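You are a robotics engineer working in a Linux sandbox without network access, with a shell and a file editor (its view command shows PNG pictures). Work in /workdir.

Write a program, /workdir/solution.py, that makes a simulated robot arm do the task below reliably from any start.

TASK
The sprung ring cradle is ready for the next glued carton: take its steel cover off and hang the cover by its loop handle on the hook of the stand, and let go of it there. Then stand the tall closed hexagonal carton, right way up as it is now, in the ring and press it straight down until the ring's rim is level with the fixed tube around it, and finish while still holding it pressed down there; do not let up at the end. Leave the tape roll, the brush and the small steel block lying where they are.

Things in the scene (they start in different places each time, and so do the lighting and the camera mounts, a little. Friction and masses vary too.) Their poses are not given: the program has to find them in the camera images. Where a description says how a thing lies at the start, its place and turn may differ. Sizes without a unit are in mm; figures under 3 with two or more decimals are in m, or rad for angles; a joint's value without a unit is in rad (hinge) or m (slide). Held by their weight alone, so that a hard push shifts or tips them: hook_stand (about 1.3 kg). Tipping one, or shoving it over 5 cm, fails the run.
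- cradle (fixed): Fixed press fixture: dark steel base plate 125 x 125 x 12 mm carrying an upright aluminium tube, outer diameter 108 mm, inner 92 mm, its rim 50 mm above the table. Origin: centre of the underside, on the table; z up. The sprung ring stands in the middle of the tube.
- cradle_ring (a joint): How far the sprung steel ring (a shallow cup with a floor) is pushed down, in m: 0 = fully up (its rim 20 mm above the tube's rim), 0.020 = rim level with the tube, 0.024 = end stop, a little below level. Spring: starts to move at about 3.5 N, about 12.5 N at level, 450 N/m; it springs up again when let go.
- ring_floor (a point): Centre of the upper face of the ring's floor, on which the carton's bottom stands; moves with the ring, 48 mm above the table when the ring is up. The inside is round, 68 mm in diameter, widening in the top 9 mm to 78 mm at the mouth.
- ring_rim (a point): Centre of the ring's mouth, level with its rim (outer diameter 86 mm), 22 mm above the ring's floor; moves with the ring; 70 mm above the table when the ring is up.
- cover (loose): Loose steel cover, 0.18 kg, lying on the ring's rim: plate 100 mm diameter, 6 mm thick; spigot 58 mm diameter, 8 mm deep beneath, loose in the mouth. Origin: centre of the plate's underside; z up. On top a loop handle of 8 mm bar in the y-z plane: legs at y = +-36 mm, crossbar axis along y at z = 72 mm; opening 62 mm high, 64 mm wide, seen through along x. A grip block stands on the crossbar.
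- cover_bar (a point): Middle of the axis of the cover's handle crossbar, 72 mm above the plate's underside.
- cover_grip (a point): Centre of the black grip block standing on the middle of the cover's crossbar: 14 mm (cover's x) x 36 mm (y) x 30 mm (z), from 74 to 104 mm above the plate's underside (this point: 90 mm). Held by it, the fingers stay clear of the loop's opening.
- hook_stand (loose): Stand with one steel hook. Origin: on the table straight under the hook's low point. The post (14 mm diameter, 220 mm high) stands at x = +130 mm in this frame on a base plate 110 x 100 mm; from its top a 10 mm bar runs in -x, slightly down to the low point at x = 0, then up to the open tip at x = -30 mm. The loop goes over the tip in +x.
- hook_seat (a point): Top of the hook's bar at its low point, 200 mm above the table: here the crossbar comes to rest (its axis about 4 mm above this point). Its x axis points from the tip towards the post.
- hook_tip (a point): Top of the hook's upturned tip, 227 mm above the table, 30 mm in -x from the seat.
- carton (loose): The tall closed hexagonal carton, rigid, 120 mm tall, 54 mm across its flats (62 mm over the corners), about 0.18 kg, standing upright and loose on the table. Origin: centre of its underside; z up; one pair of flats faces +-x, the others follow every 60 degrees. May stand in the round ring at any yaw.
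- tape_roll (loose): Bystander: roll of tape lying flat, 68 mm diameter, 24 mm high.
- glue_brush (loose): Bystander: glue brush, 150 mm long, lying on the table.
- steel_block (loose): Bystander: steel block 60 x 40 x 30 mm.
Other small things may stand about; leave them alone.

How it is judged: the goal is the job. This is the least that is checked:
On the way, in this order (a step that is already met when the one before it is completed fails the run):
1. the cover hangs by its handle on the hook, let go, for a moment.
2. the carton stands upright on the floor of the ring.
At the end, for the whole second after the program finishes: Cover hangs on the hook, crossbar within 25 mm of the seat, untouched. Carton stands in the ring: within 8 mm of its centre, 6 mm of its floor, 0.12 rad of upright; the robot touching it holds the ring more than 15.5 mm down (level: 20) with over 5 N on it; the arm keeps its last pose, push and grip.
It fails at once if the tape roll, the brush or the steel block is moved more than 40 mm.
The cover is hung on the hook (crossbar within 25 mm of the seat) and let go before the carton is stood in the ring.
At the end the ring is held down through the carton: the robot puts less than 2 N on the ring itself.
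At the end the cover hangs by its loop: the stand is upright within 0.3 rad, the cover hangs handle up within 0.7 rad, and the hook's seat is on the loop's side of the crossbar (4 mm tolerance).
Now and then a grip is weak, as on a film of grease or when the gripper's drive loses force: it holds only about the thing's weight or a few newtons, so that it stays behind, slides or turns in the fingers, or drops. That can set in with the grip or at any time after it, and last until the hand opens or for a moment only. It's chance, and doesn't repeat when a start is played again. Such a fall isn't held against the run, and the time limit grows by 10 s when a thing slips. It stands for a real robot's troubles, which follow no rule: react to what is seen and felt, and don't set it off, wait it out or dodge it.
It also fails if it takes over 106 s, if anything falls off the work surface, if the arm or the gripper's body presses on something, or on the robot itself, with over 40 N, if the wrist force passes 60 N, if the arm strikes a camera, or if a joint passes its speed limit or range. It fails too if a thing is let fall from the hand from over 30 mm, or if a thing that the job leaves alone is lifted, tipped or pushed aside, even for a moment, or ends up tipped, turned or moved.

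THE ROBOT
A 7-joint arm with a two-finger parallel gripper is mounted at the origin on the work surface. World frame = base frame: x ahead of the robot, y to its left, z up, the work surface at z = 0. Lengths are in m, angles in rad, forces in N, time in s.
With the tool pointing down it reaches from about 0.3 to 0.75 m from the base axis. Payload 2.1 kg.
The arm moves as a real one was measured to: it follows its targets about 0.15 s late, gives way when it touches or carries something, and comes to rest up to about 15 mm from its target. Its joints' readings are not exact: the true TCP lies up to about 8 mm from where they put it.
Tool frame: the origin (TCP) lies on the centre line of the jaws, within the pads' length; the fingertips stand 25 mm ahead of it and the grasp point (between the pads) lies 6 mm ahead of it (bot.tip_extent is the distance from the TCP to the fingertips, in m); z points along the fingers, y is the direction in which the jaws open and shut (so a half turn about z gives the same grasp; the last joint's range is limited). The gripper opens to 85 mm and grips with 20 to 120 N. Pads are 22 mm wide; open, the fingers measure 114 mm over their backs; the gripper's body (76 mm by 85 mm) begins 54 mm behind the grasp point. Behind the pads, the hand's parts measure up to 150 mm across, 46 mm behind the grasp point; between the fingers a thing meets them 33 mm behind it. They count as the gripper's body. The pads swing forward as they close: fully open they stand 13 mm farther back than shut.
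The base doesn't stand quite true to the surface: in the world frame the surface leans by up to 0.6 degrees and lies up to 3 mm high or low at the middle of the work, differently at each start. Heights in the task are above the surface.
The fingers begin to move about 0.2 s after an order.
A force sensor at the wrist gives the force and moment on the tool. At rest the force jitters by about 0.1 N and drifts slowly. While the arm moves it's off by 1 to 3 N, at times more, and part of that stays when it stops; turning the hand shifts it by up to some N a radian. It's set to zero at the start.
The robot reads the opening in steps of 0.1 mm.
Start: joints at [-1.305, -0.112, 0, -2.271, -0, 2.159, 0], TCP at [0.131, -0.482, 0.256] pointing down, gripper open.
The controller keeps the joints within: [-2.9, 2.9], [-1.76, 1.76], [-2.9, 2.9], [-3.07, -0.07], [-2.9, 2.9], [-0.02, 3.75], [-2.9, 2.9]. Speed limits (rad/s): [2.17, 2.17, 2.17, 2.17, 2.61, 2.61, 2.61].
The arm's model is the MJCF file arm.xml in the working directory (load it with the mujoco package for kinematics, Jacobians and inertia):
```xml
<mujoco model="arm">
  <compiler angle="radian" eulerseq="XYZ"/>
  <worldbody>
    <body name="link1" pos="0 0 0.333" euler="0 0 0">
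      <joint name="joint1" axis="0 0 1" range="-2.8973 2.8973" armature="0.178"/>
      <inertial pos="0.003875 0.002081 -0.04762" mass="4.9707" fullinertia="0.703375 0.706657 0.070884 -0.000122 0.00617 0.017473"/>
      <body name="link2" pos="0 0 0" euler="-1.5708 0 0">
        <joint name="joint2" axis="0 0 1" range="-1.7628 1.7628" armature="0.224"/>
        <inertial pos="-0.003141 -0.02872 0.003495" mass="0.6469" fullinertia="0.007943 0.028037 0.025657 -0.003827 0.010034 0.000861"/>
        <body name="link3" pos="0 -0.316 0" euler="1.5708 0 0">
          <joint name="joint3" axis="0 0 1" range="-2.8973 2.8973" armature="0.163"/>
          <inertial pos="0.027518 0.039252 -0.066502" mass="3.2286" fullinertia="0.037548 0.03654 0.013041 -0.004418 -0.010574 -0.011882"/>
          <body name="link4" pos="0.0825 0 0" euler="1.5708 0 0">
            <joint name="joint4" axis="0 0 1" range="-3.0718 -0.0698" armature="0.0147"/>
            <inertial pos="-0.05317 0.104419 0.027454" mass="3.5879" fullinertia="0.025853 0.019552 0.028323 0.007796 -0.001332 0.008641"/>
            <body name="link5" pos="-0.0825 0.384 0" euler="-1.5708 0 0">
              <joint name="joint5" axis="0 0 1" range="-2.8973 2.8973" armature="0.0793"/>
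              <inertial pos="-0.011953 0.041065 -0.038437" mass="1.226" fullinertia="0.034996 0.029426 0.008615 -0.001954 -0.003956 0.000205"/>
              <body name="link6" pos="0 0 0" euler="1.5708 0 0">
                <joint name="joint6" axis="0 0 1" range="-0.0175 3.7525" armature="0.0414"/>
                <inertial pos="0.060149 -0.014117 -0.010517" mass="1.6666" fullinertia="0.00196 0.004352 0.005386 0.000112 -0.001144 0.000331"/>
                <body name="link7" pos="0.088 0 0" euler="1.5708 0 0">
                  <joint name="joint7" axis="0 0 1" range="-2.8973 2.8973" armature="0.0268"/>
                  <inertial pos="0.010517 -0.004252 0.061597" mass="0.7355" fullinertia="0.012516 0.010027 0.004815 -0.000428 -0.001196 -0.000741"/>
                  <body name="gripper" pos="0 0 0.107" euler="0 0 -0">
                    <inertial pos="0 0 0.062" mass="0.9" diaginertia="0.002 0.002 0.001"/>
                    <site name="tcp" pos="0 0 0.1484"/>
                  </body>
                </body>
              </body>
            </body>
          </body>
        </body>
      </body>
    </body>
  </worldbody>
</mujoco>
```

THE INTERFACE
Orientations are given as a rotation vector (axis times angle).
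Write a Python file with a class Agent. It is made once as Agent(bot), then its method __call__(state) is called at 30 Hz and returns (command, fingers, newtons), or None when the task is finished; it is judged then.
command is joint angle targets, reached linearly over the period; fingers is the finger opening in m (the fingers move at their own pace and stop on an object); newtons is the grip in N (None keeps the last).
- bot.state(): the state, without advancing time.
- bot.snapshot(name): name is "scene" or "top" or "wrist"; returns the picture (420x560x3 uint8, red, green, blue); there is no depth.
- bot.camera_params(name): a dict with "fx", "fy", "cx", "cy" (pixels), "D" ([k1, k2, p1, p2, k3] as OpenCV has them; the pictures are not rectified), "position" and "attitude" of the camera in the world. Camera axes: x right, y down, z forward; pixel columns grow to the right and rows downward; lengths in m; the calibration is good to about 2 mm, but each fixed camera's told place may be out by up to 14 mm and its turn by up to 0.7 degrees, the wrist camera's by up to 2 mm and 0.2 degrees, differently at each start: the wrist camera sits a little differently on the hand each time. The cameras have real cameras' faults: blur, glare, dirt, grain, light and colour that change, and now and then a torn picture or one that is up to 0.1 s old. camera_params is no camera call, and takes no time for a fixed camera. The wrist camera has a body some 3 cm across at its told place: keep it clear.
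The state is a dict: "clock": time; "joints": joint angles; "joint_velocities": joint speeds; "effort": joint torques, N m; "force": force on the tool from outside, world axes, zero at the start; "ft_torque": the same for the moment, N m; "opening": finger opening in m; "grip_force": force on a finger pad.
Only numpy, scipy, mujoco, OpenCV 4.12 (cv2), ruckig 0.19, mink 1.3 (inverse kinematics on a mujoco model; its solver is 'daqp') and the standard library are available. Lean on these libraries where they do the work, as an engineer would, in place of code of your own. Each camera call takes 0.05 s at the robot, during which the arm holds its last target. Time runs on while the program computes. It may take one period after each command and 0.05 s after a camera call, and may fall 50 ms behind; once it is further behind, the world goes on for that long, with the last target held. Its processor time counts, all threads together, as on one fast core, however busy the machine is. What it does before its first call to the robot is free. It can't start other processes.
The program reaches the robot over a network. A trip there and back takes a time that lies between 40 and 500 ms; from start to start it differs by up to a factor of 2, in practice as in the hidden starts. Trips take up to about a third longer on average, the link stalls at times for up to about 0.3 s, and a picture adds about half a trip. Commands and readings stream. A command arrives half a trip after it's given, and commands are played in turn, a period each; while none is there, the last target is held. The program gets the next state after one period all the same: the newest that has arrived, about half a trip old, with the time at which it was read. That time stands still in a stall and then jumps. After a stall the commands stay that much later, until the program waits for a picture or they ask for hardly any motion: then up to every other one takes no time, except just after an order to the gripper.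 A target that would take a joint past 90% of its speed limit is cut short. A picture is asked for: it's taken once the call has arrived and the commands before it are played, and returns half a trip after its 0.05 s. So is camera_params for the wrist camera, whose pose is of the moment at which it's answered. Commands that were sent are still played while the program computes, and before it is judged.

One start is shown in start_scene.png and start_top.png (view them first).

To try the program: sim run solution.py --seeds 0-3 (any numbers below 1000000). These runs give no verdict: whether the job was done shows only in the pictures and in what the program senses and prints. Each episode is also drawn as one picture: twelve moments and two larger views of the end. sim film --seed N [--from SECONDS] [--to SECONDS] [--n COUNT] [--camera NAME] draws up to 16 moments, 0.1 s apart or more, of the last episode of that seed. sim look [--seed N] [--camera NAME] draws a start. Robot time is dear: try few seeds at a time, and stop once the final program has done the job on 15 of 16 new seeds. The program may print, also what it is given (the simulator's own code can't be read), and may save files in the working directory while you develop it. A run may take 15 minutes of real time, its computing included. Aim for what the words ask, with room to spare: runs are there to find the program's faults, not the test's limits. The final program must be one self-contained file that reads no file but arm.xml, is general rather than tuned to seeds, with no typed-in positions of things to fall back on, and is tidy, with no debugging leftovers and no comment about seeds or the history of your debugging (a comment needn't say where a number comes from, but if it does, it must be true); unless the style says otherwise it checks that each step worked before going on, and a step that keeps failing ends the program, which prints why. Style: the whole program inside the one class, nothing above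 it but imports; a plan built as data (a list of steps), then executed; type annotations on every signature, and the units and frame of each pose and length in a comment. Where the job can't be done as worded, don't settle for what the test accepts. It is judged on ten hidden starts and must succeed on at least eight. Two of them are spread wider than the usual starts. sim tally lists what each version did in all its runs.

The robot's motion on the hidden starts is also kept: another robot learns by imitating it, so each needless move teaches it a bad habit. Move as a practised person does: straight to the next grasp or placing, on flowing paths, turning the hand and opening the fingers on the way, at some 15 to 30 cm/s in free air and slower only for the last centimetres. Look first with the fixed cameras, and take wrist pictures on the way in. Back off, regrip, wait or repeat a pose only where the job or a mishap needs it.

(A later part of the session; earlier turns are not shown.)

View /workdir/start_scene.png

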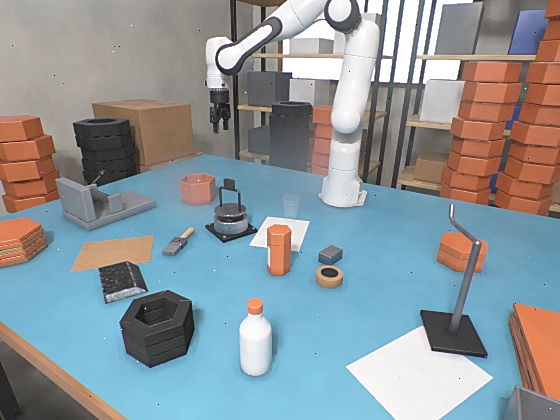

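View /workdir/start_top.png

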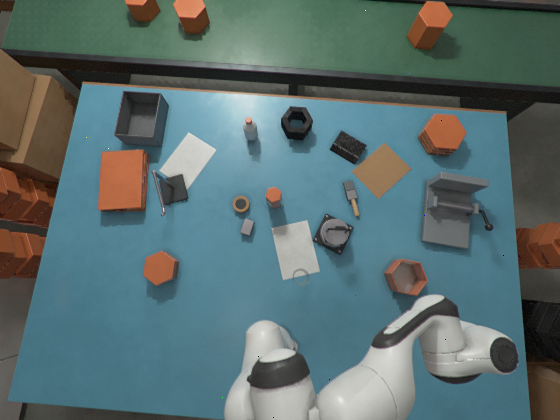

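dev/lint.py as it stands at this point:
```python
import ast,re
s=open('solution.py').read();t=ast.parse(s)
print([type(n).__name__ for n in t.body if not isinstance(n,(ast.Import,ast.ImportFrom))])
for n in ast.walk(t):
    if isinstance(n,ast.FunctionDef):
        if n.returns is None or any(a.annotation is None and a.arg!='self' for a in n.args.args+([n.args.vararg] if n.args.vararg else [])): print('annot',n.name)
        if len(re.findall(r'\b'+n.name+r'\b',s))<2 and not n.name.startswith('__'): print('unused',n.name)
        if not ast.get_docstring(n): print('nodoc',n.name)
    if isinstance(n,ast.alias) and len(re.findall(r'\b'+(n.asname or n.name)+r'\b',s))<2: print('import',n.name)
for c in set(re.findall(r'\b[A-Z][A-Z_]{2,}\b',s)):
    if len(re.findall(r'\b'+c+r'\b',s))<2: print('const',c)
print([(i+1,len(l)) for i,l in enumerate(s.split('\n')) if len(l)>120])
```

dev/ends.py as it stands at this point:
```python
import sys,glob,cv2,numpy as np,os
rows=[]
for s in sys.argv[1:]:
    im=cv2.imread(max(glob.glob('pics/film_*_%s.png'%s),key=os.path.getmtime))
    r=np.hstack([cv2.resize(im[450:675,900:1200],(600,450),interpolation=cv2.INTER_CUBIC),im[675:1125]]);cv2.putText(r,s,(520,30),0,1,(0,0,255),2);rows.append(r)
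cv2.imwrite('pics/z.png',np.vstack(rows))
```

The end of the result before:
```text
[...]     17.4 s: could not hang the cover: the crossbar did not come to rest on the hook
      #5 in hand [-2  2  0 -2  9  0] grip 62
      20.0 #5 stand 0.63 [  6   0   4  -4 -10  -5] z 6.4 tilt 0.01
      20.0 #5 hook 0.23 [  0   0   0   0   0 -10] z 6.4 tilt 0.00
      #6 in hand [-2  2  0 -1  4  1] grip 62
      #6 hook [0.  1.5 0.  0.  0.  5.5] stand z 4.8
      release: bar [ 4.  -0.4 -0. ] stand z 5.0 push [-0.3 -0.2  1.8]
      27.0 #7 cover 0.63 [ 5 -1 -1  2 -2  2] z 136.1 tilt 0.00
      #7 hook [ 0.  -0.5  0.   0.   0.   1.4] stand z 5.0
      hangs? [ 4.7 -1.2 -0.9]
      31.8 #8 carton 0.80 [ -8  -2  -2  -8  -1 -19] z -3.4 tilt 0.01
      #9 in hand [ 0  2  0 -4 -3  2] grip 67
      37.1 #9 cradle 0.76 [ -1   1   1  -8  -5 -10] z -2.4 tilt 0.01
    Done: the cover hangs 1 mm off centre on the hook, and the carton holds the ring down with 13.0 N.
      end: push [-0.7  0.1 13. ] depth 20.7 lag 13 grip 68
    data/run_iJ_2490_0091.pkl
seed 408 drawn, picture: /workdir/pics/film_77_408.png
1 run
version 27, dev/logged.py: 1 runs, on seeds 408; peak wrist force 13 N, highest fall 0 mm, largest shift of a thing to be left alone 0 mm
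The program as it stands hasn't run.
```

```bash
cd /workdir && python dev/lint.py | tail -1; cp solution.py dev/v5.py; sim run solution.py --seeds 500-503 && python dev/ends.py 500 501 502 503
```

View /workdir/pics/z.png

```text
[]
seed 500: ran (33.14 s, 2.57 s of it while the program computed)
  peaks (forces smoothed over 0.04 s; joint_speed as a share of its limit): {'wrist_N': 11.17, 'joint_speed': 0.32}
  printed:
    Done: the cover hangs 0 mm off centre on the hook, and the carton holds the ring down with 12.8 N.
seed 501: ran (39.33 s, 2.84 s of it while the program computed)
  peaks (forces smoothed over 0.04 s; joint_speed as a share of its limit): {'wrist_N': 10.53, 'joint_speed': 0.34}
  printed:
    32.8 s: could not press the carton down: it is caught on the ring's mouth
    Done: the cover hangs 0 mm off centre on the hook, and the carton holds the ring down with 12.3 N.
seed 502: ran (32.65 s, 2.48 s of it while the program computed)
  peaks (forces smoothed over 0.04 s; joint_speed as a share of its limit): {'wrist_N': 10.78, 'joint_speed': 0.42}
  printed:
    Done: the cover hangs 0 mm off centre on the hook, and the carton holds the ring down with 12.7 N.
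seed 503: ran (31.81 s, 2.62 s of it while the program computed)
  peaks (forces smoothed over 0.04 s; joint_speed as a share of its limit): {'wrist_N': 11.37, 'joint_speed': 0.33}
  printed:
    Done: the cover hangs 0 mm off centre on the hook, and the carton holds the ring down with 12.8 N.
seed 500 drawn, picture: /workdir/pics/film_81_500.png
seed 501 drawn, picture: /workdir/pics/film_81_501.png
seed 502 drawn, picture: /workdir/pics/film_81_502.png
seed 503 drawn, picture: /workdir/pics/film_81_503.png
4 run
```

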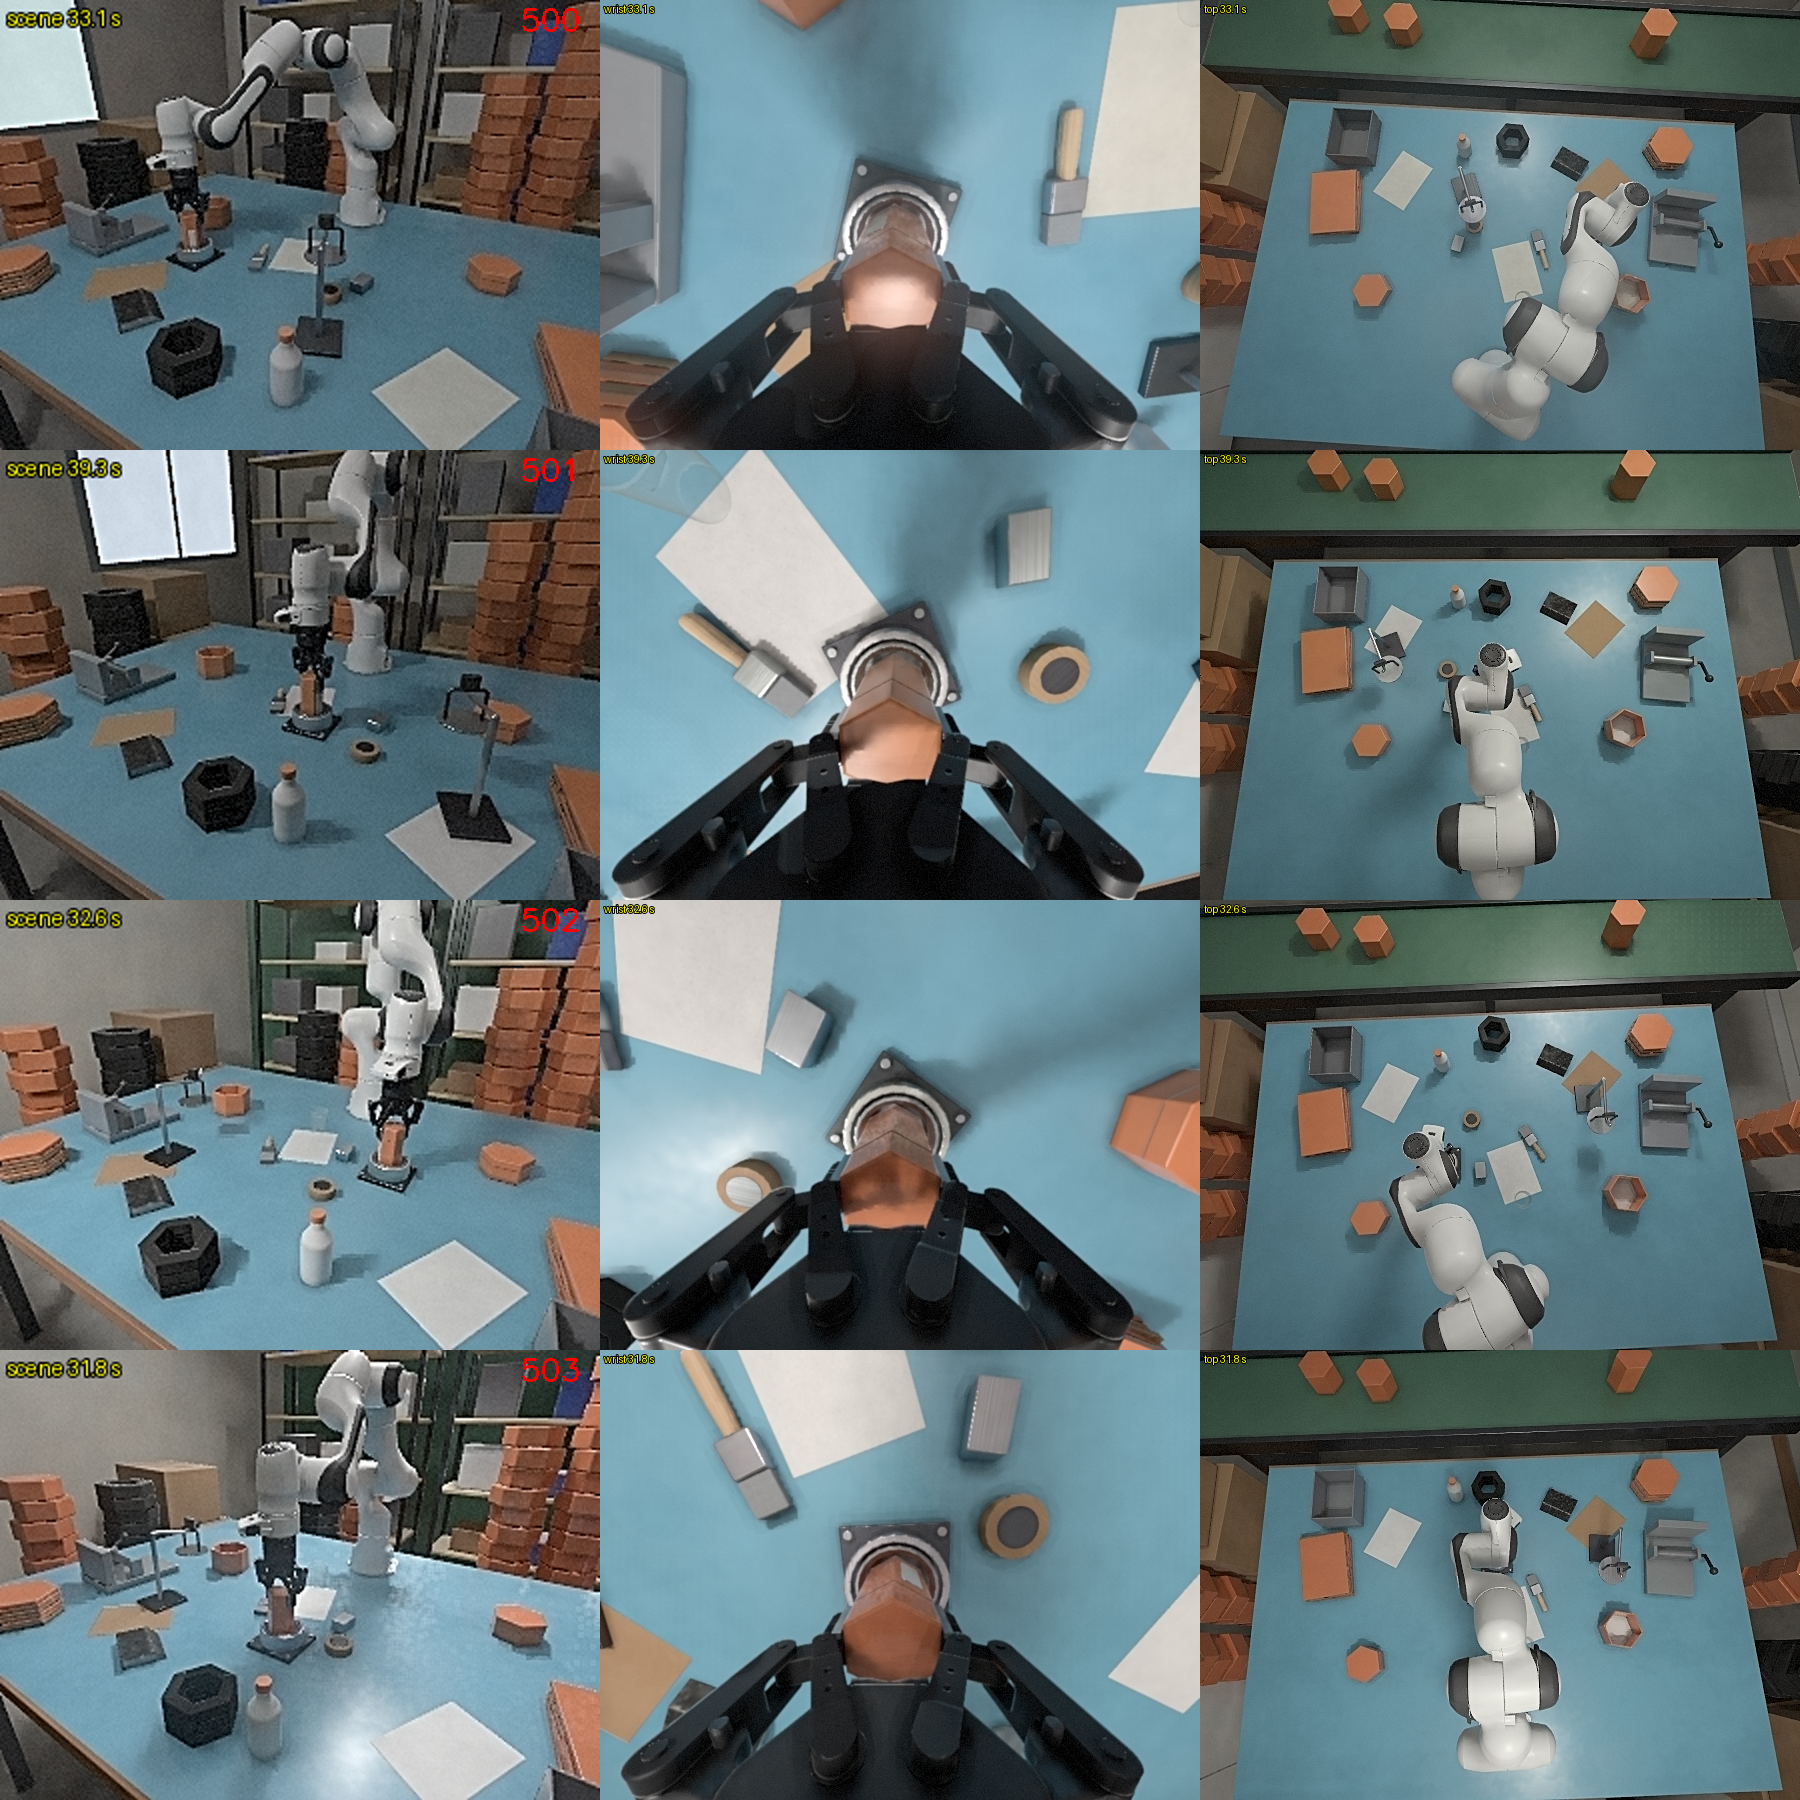

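```bash
cd /workdir && sim film --seed 501 --from 24.3 --to 39.3 --n 16 --camera wrist; python - <<'E'
import cv2,glob,os,numpy as np
f=max(glob.glob('pics/part_*_501.png'),key=os.path.getmtime);im=cv2.imread(f)
h,w=im.shape[0]//4,im.shape[1]//4
t=[cv2.resize(im[r*h+int(.3*h):r*h+int(.8*h),c*w+int(.36*w):c*w+int(.62*w)],(234,338),interpolation=cv2.INTER_CUBIC) for r in range(4) for c in range(4)]
cv2.imwrite('pics/y.png',np.vstack([np.hstack(t[:8]),np.hstack(t[8:])]))
E
sim run solution.py --seeds 504-507 && python dev/ends.py 504 505 506 507
```

View /workdir/pics/y.png

View /workdir/pics/z.png

```text
picture: /workdir/pics/part_11_501.png
seed 504: ran (31.33 s, 2.96 s of it while the program computed)
  peaks (forces smoothed over 0.04 s; joint_speed as a share of its limit): {'wrist_N': 11.24, 'joint_speed': 0.4}
  printed:
    Done: the cover hangs 3 mm off centre on the hook, and the carton holds the ring down with 12.9 N.
seed 505: ran (31.57 s, 2.7 s of it while the program computed)
  peaks (forces smoothed over 0.04 s; joint_speed as a share of its limit): {'wrist_N': 10.93, 'joint_speed': 0.4}
  printed:
    Done: the cover hangs 0 mm off centre on the hook, and the carton holds the ring down with 13.0 N.
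seed 506: ran (30.22 s, 2.7 s of it while the program computed)
  peaks (forces smoothed over 0.04 s; joint_speed as a share of its limit): {'wrist_N': 10.91, 'joint_speed': 0.33}
  printed:
    Done: the cover hangs 0 mm off centre on the hook, and the carton holds the ring down with 12.8 N.
seed 507: ran (31.25 s, 2.6 s of it while the program computed)
  peaks (forces smoothed over 0.04 s; joint_speed as a share of its limit): {'wrist_N': 11.27, 'joint_speed': 0.3}
  printed:
    Done: the cover hangs 2 mm off centre on the hook, and the carton holds the ring down with 12.9 N.
seed 504 drawn, picture: /workdir/pics/film_85_504.png
seed 505 drawn, picture: /workdir/pics/film_85_505.png
seed 506 drawn, picture: /workdir/pics/film_85_506.png
seed 507 drawn, picture: /workdir/pics/film_85_507.png
4 run
```

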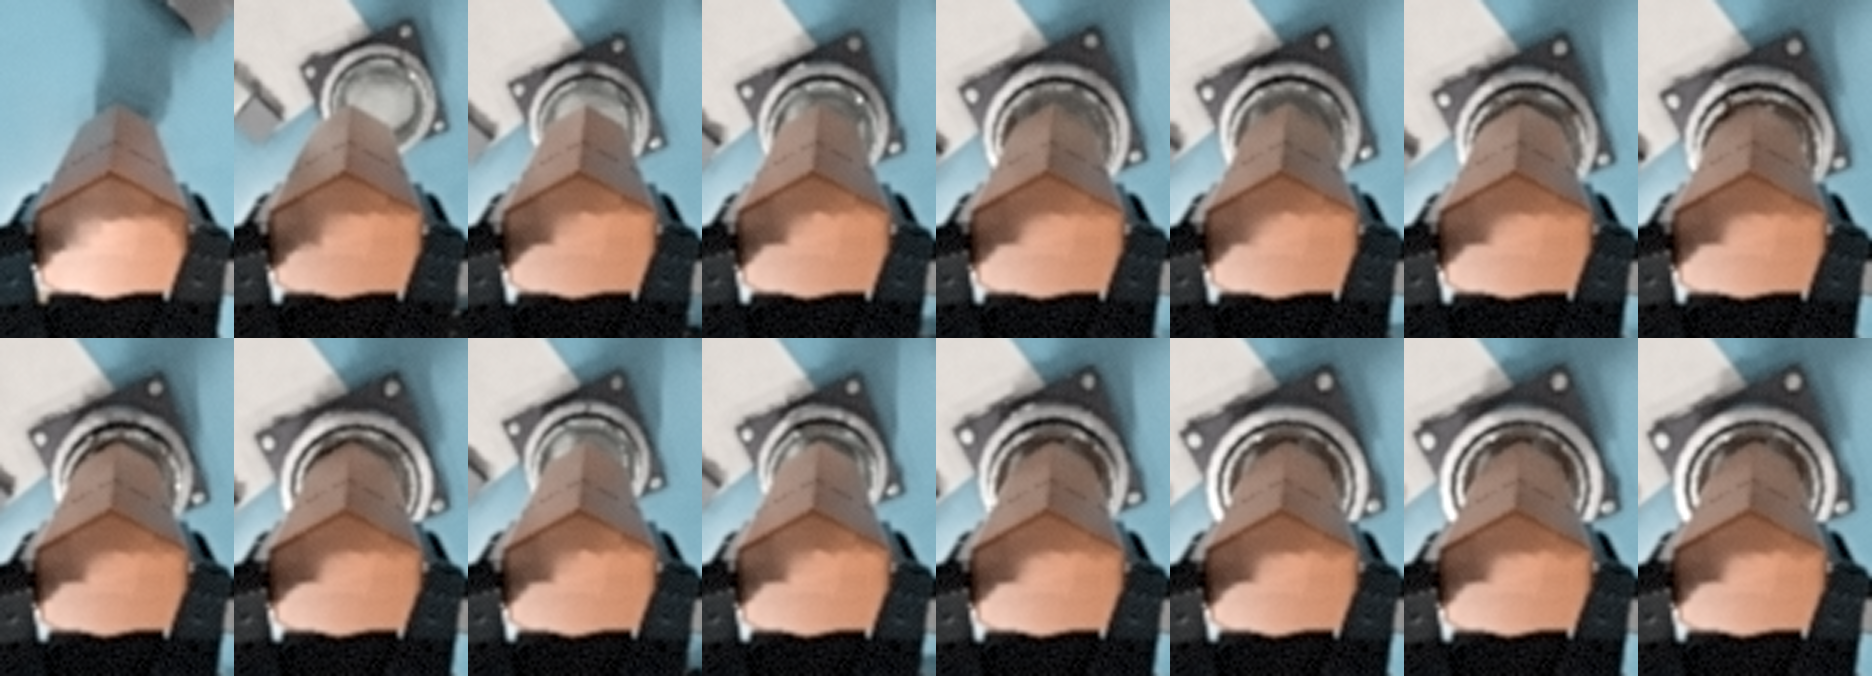

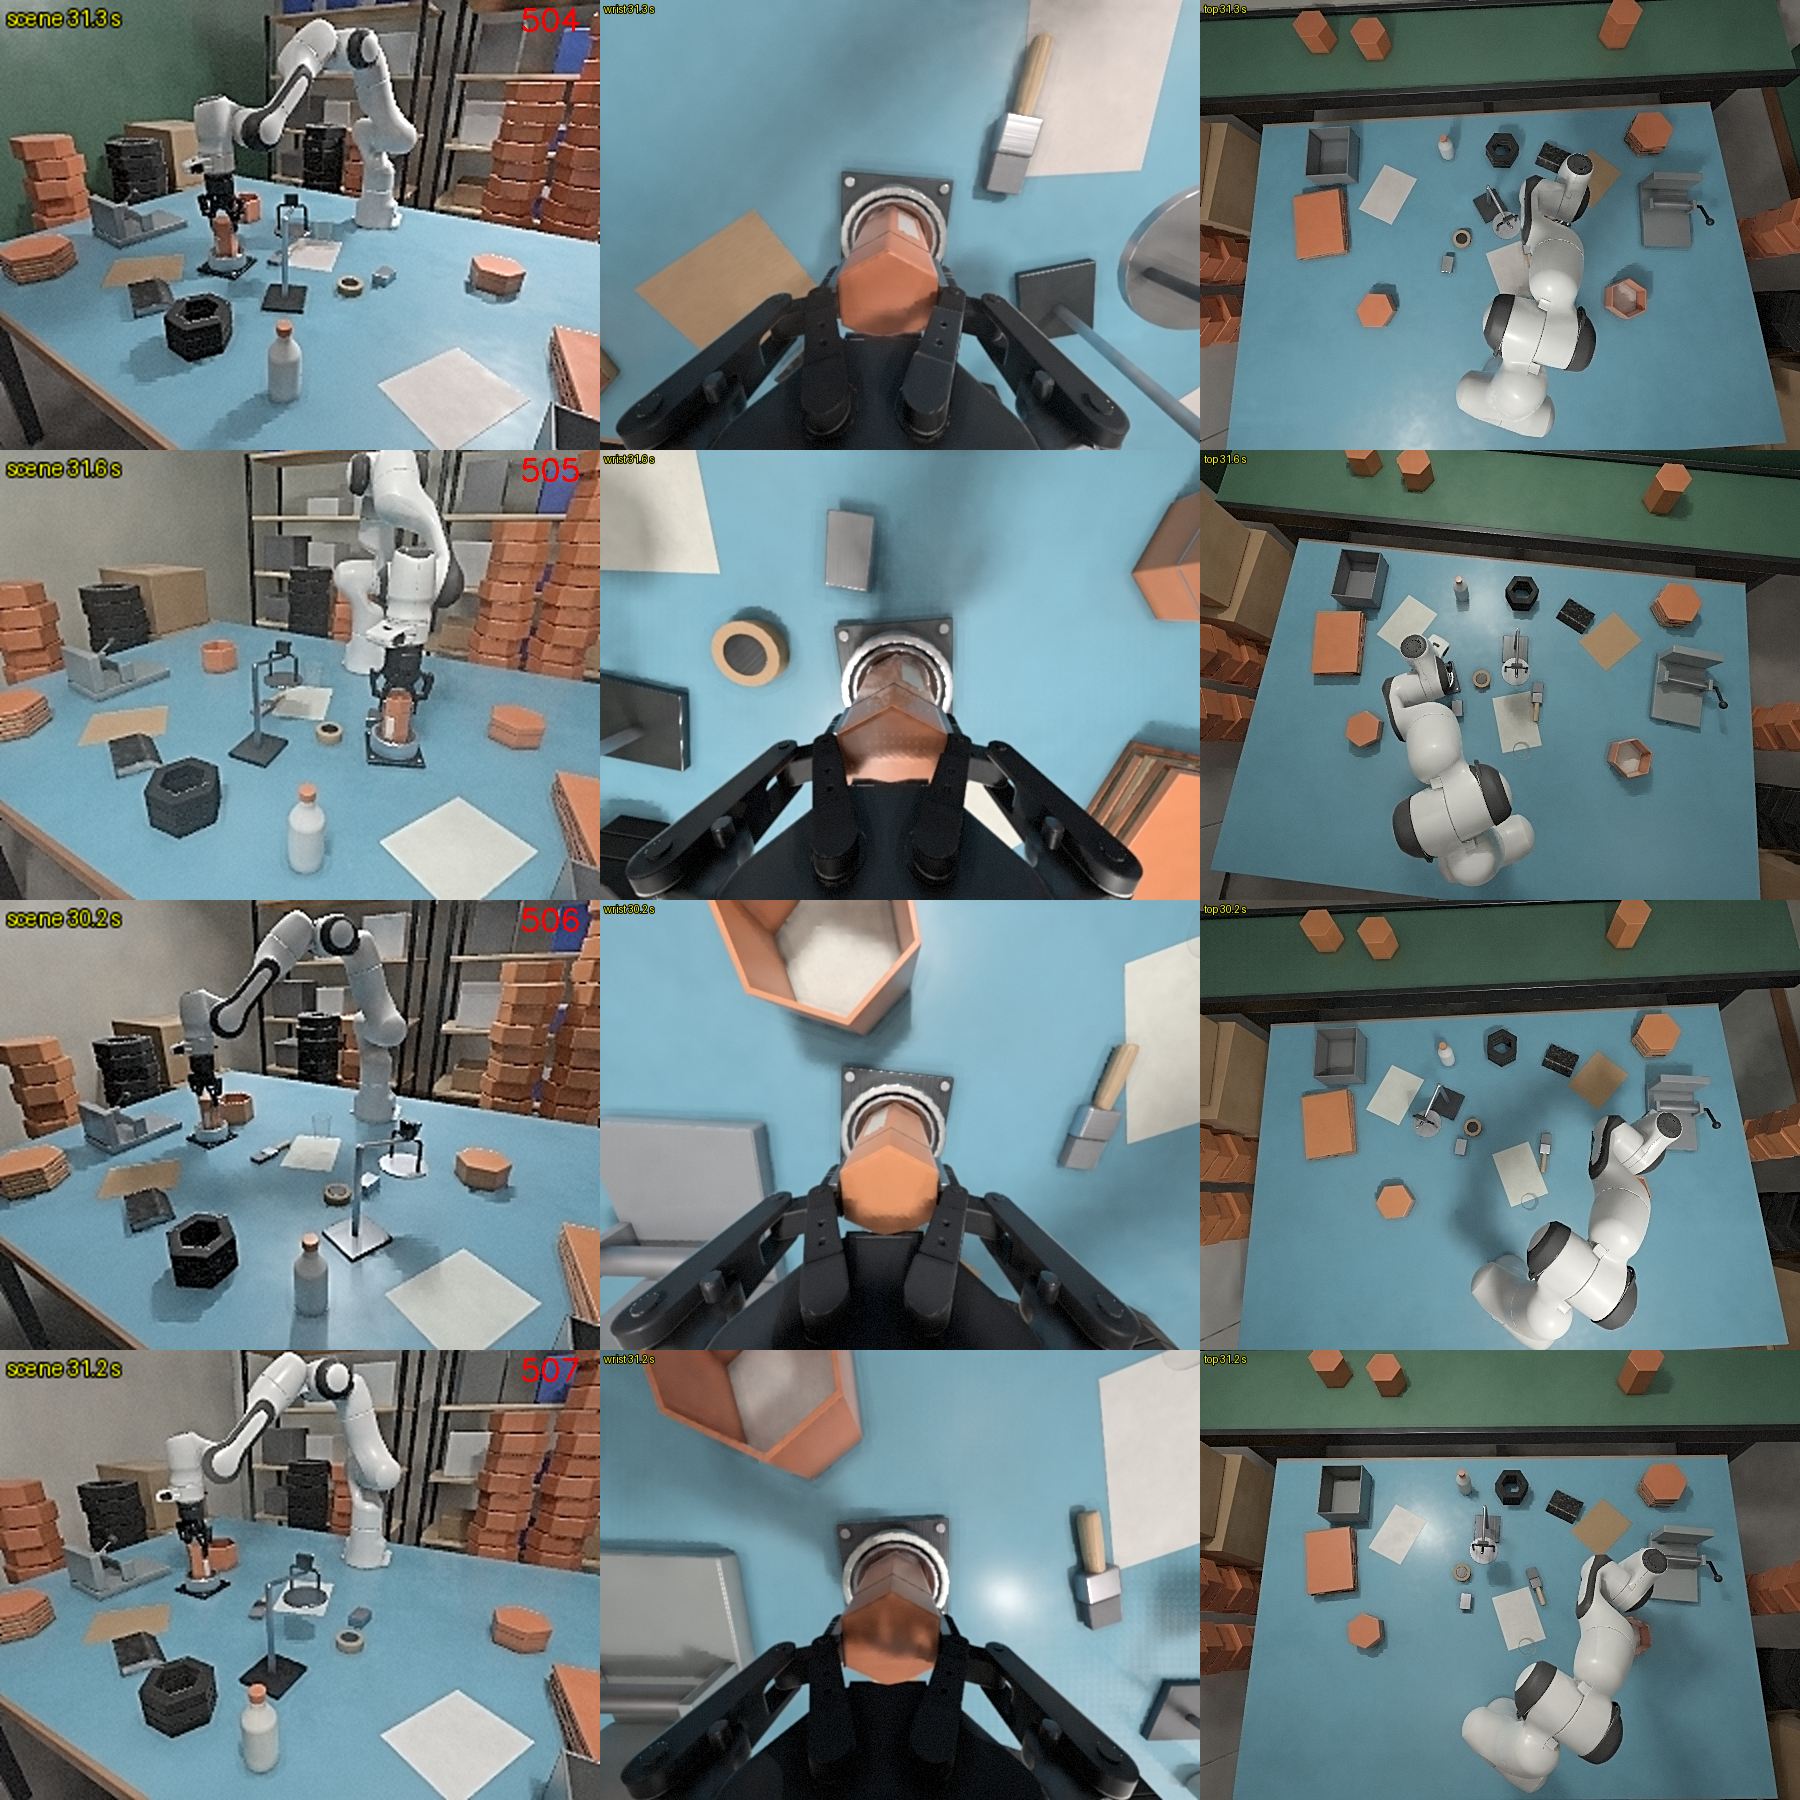

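```bash
cd /workdir && sim run solution.py --seeds 508-511 && python dev/ends.py 508 509 510 511
```

View /workdir/pics/z.png

```text
seed 508: ran (33.13 s, 2.51 s of it while the program computed)
  peaks (forces smoothed over 0.04 s; joint_speed as a share of its limit): {'wrist_N': 11.45, 'joint_speed': 0.29}
  printed:
    Done: the cover hangs 1 mm off centre on the hook, and the carton holds the ring down with 12.8 N.
seed 509: ran (32.29 s, 2.24 s of it while the program computed)
  peaks (forces smoothed over 0.04 s; joint_speed as a share of its limit): {'wrist_N': 11.01, 'joint_speed': 0.45}
  printed:
    Done: the cover hangs 1 mm off centre on the hook, and the carton holds the ring down with 12.5 N.
seed 510: ran (33.72 s, 2.75 s of it while the program computed)
  peaks (forces smoothed over 0.04 s; joint_speed as a share of its limit): {'wrist_N': 11.6, 'joint_speed': 0.57}
  printed:
    Done: the cover hangs 1 mm off centre on the hook, and the carton holds the ring down with 13.0 N.
seed 511: ran (38.33 s, 3.58 s of it while the program computed)
  peaks (forces smoothed over 0.04 s; joint_speed as a share of its limit): {'wrist_N': 11.54, 'joint_speed': 0.54}
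  printed:
    10.2 s: could not hang the cover: the cover slipped out of the fingers
    Done: the cover hangs 1 mm off centre on the hook, and the carton holds the ring down with 12.7 N.
seed 508 drawn, picture: /workdir/pics/film_89_508.png
seed 509 drawn, picture: /workdir/pics/film_89_509.png
seed 510 drawn, picture: /workdir/pics/film_89_510.png
seed 511 drawn, picture: /workdir/pics/film_89_511.png
4 run
```

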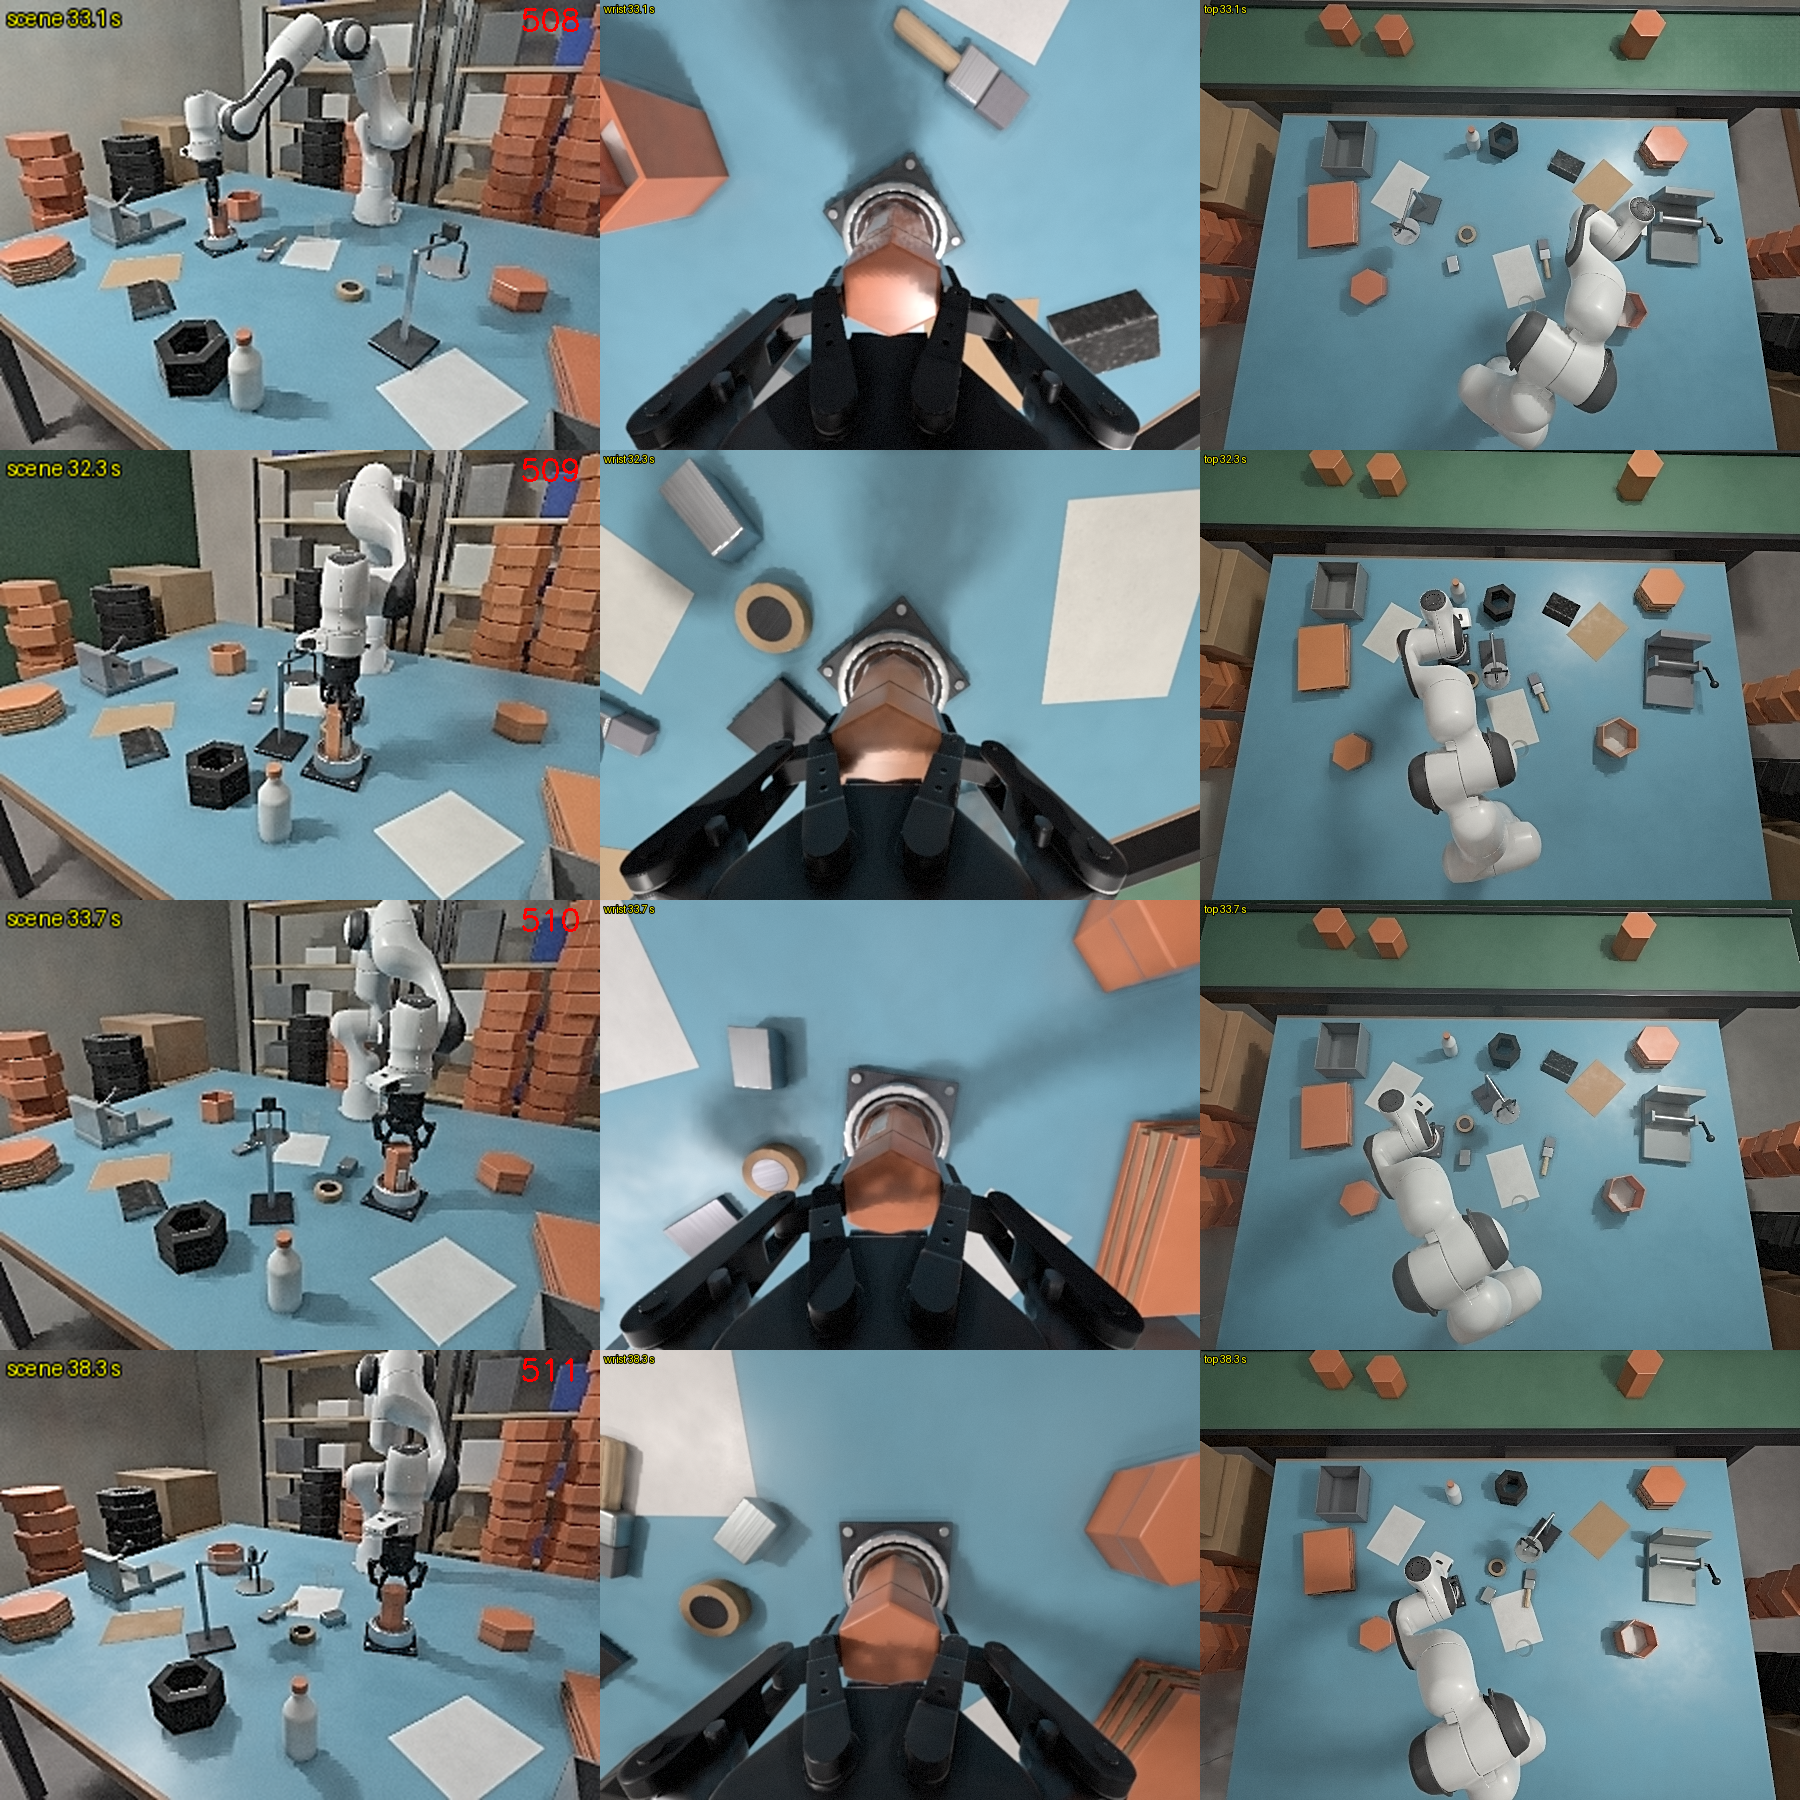

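```bash
cd /workdir && sim run solution.py --seeds 512-515 && python dev/ends.py 512 513 514 515; cmp solution.py dev/v5.py && sim tally
```

View /workdir/pics/z.png

```text
seed 512: ran (29.95 s, 2.77 s of it while the program computed)
  peaks (forces smoothed over 0.04 s; joint_speed as a share of its limit): {'wrist_N': 11.62, 'joint_speed': 0.58}
  printed:
    Done: the cover hangs 1 mm off centre on the hook, and the carton holds the ring down with 13.3 N.
seed 513: ran (38.45 s, 2.92 s of it while the program computed)
  peaks (forces smoothed over 0.04 s; joint_speed as a share of its limit): {'wrist_N': 11.07, 'joint_speed': 0.31}
  printed:
    25.8 s: could not stand the carton in the ring: the carton slipped out of the fingers
    Done: the cover hangs 0 mm off centre on the hook, and the carton holds the ring down with 12.6 N.
seed 514: ran (40.82 s, 2.97 s of it while the program computed)
  peaks (forces smoothed over 0.04 s; joint_speed as a share of its limit): {'wrist_N': 10.98, 'joint_speed': 0.45}
  printed:
    10.5 s: could not hang the cover: the cover slipped out of the fingers
    Done: the cover hangs 2 mm off centre on the hook, and the carton holds the ring down with 13.2 N.
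seed 515: ran (30.88 s, 2.42 s of it while the program computed)
  peaks (forces smoothed over 0.04 s; joint_speed as a share of its limit): {'wrist_N': 11.54, 'joint_speed': 0.52}
  printed:
    Done: the cover hangs 1 mm off centre on the hook, and the carton holds the ring down with 12.8 N.
seed 512 drawn, picture: /workdir/pics/film_93_512.png
seed 513 drawn, picture: /workdir/pics/film_93_513.png
seed 514 drawn, picture: /workdir/pics/film_93_514.png
seed 515 drawn, picture: /workdir/pics/film_93_515.png
4 run
versions 1-16: 36 runs
version 17, dev/logged.py: 1 runs, on seeds 7; peak wrist force 36 N, highest fall 0 mm, largest shift of a thing to be left alone 0 mm
version 18, dev/logged.py: 1 runs, on seeds 7; peak wrist force 11 N, highest fall 0 mm, largest shift of a thing to be left alone 0 mm
version 19, solution.py: 8 runs, on seeds 100-107; peak wrist force 12 N, highest fall 0 mm, largest shift of a thing to be left alone 0 mm
version 20, dev/logged.py: 1 runs, on seeds 106; peak wrist force 12 N, highest fall 0 mm, largest shift of a thing to be left alone 0 mm
version 21, solution.py: 12 runs, on seeds 300-311; peak wrist force 12 N, highest fall 0 mm, largest shift of a thing to be left alone 0 mm
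version 22, solution.py: 12 runs, on seeds 400-411; peak wrist force 13 N, highest fall 0 mm, largest shift of a thing to be left alone 0 mm
version 23, dev/logged.py: 2 runs, on seeds 407-408; peak wrist force 11 N, highest fall 0 mm, largest shift of a thing to be left alone 0 mm
version 24, dev/logged.py: 1 runs, on seeds 408; peak wrist force 4 N, highest fall 0 mm, largest shift of a thing to be left alone 0 mm
version 25, dev/logged.py: 1 runs, on seeds 408; peak wrist force 3 N, highest fall 4 mm, largest shift of a thing to be left alone 0 mm
version 26, dev/logged.py: 1 runs, on seeds 408; peak wrist force 4 N, highest fall 0 mm, largest shift of a thing to be left alone 0 mm
version 27, dev/logged.py: 1 runs, on seeds 408; peak wrist force 13 N, highest fall 0 mm, largest shift of a thing to be left alone 0 mm
version 28, solution.py as it stands: 16 runs, on seeds 500-515; peak wrist force 12 N, highest fall 0 mm, largest shift of a thing to be left alone 0 mm
```

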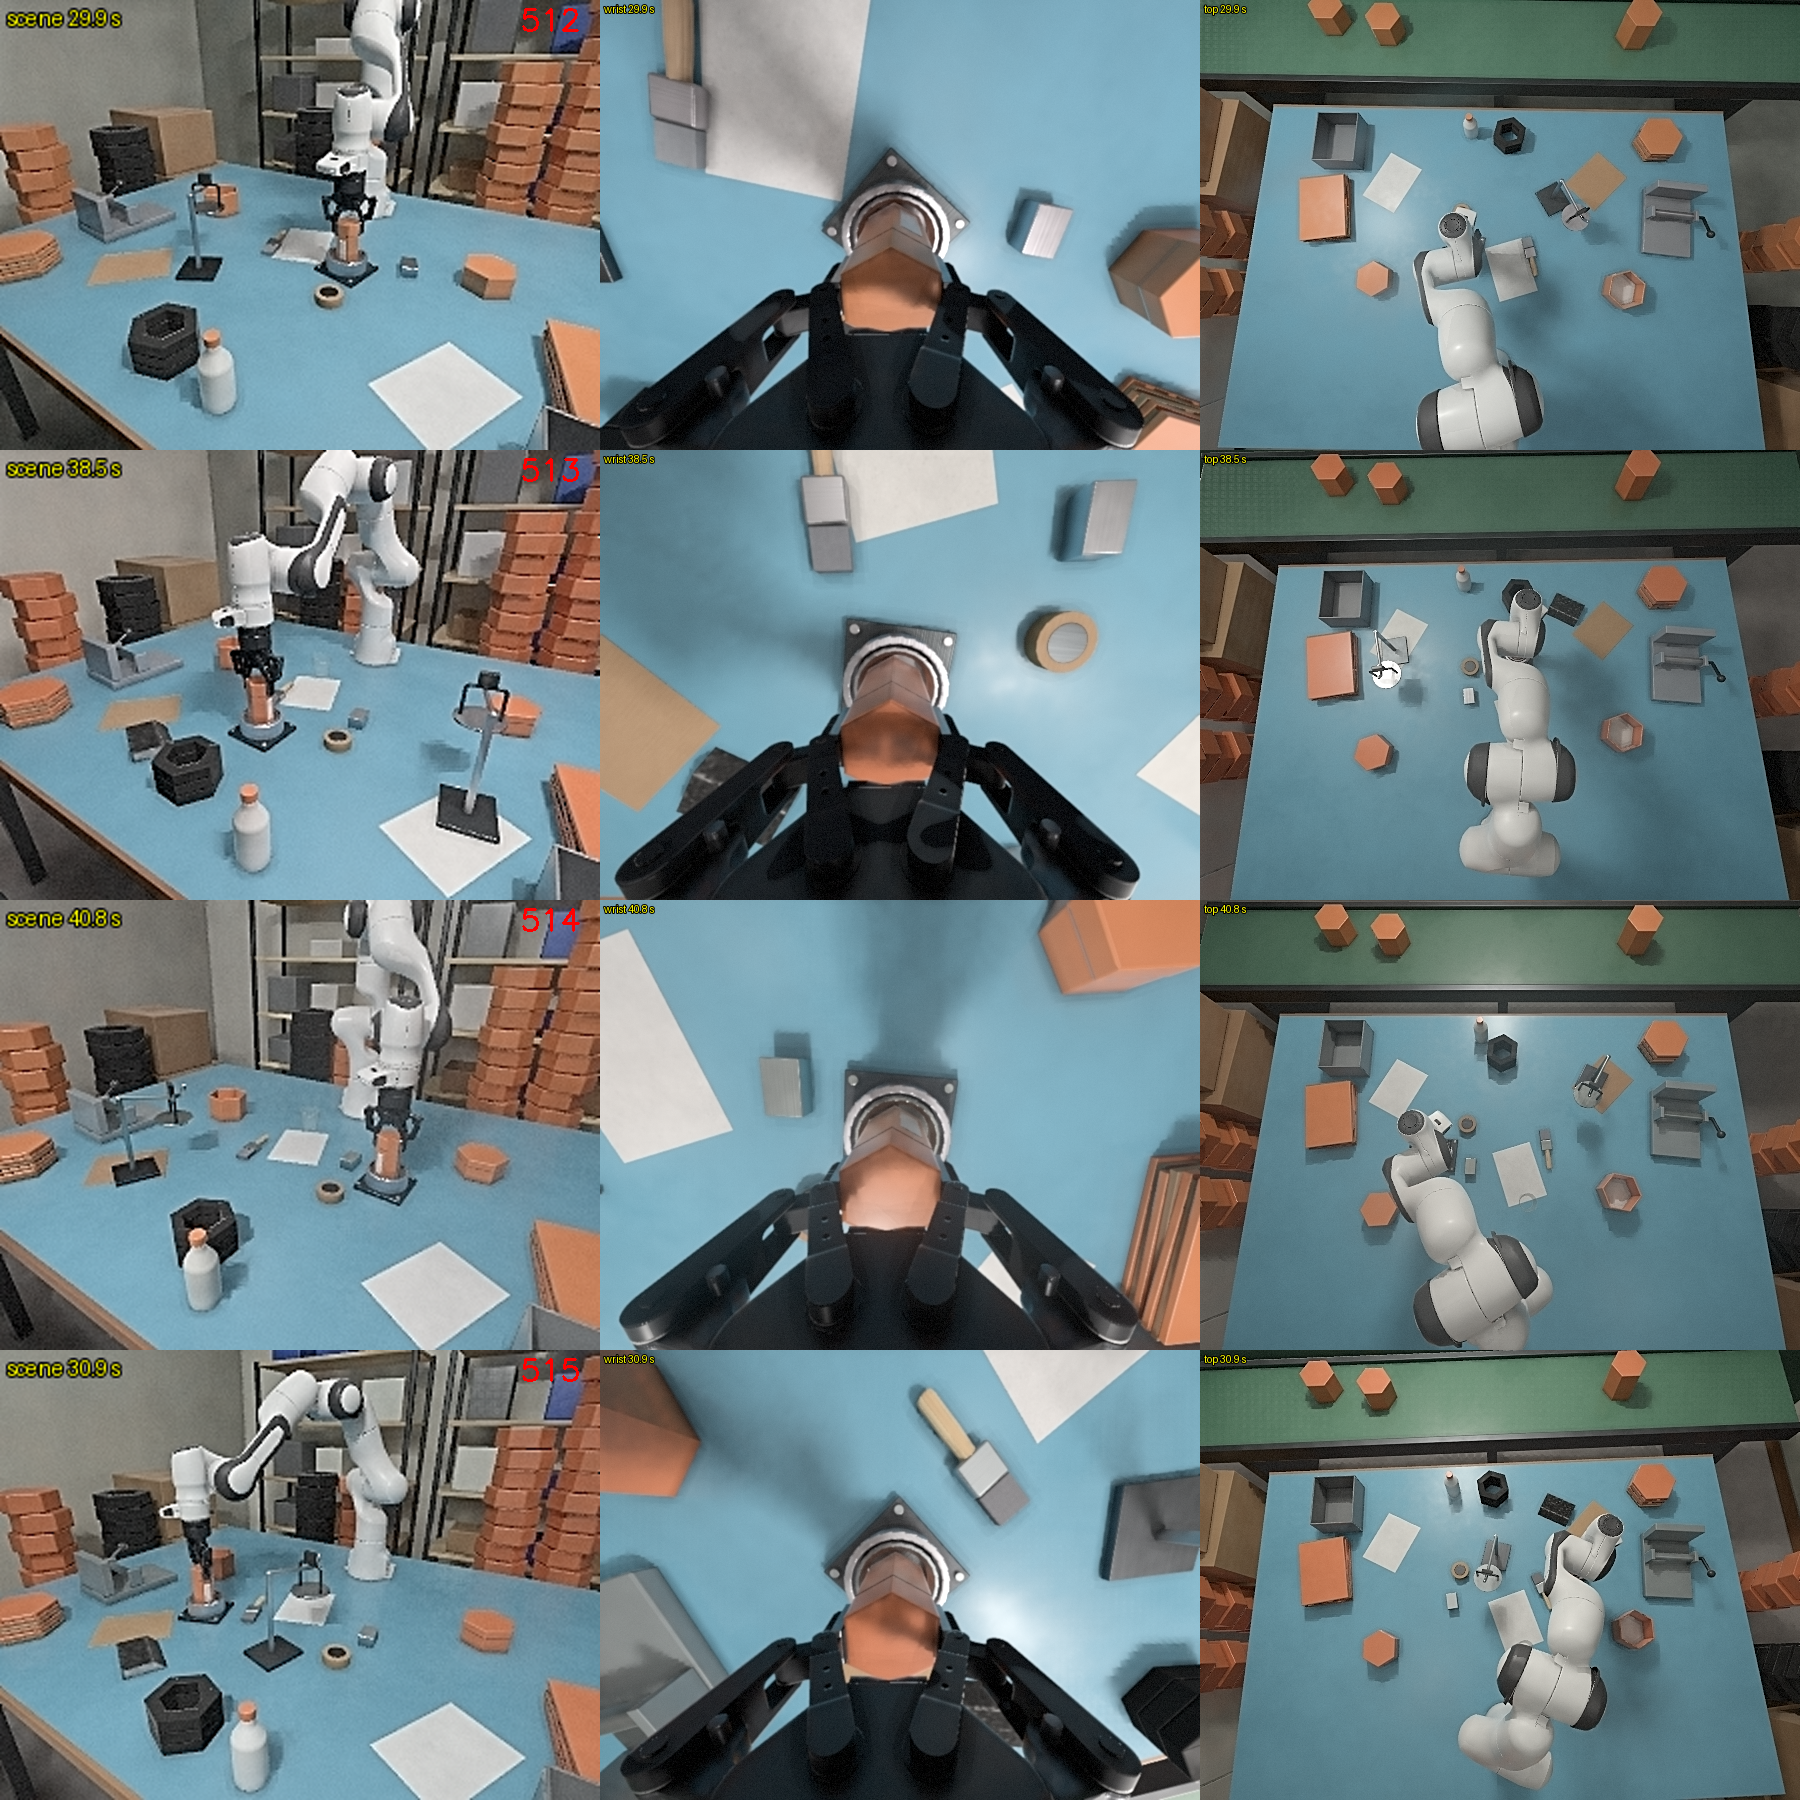

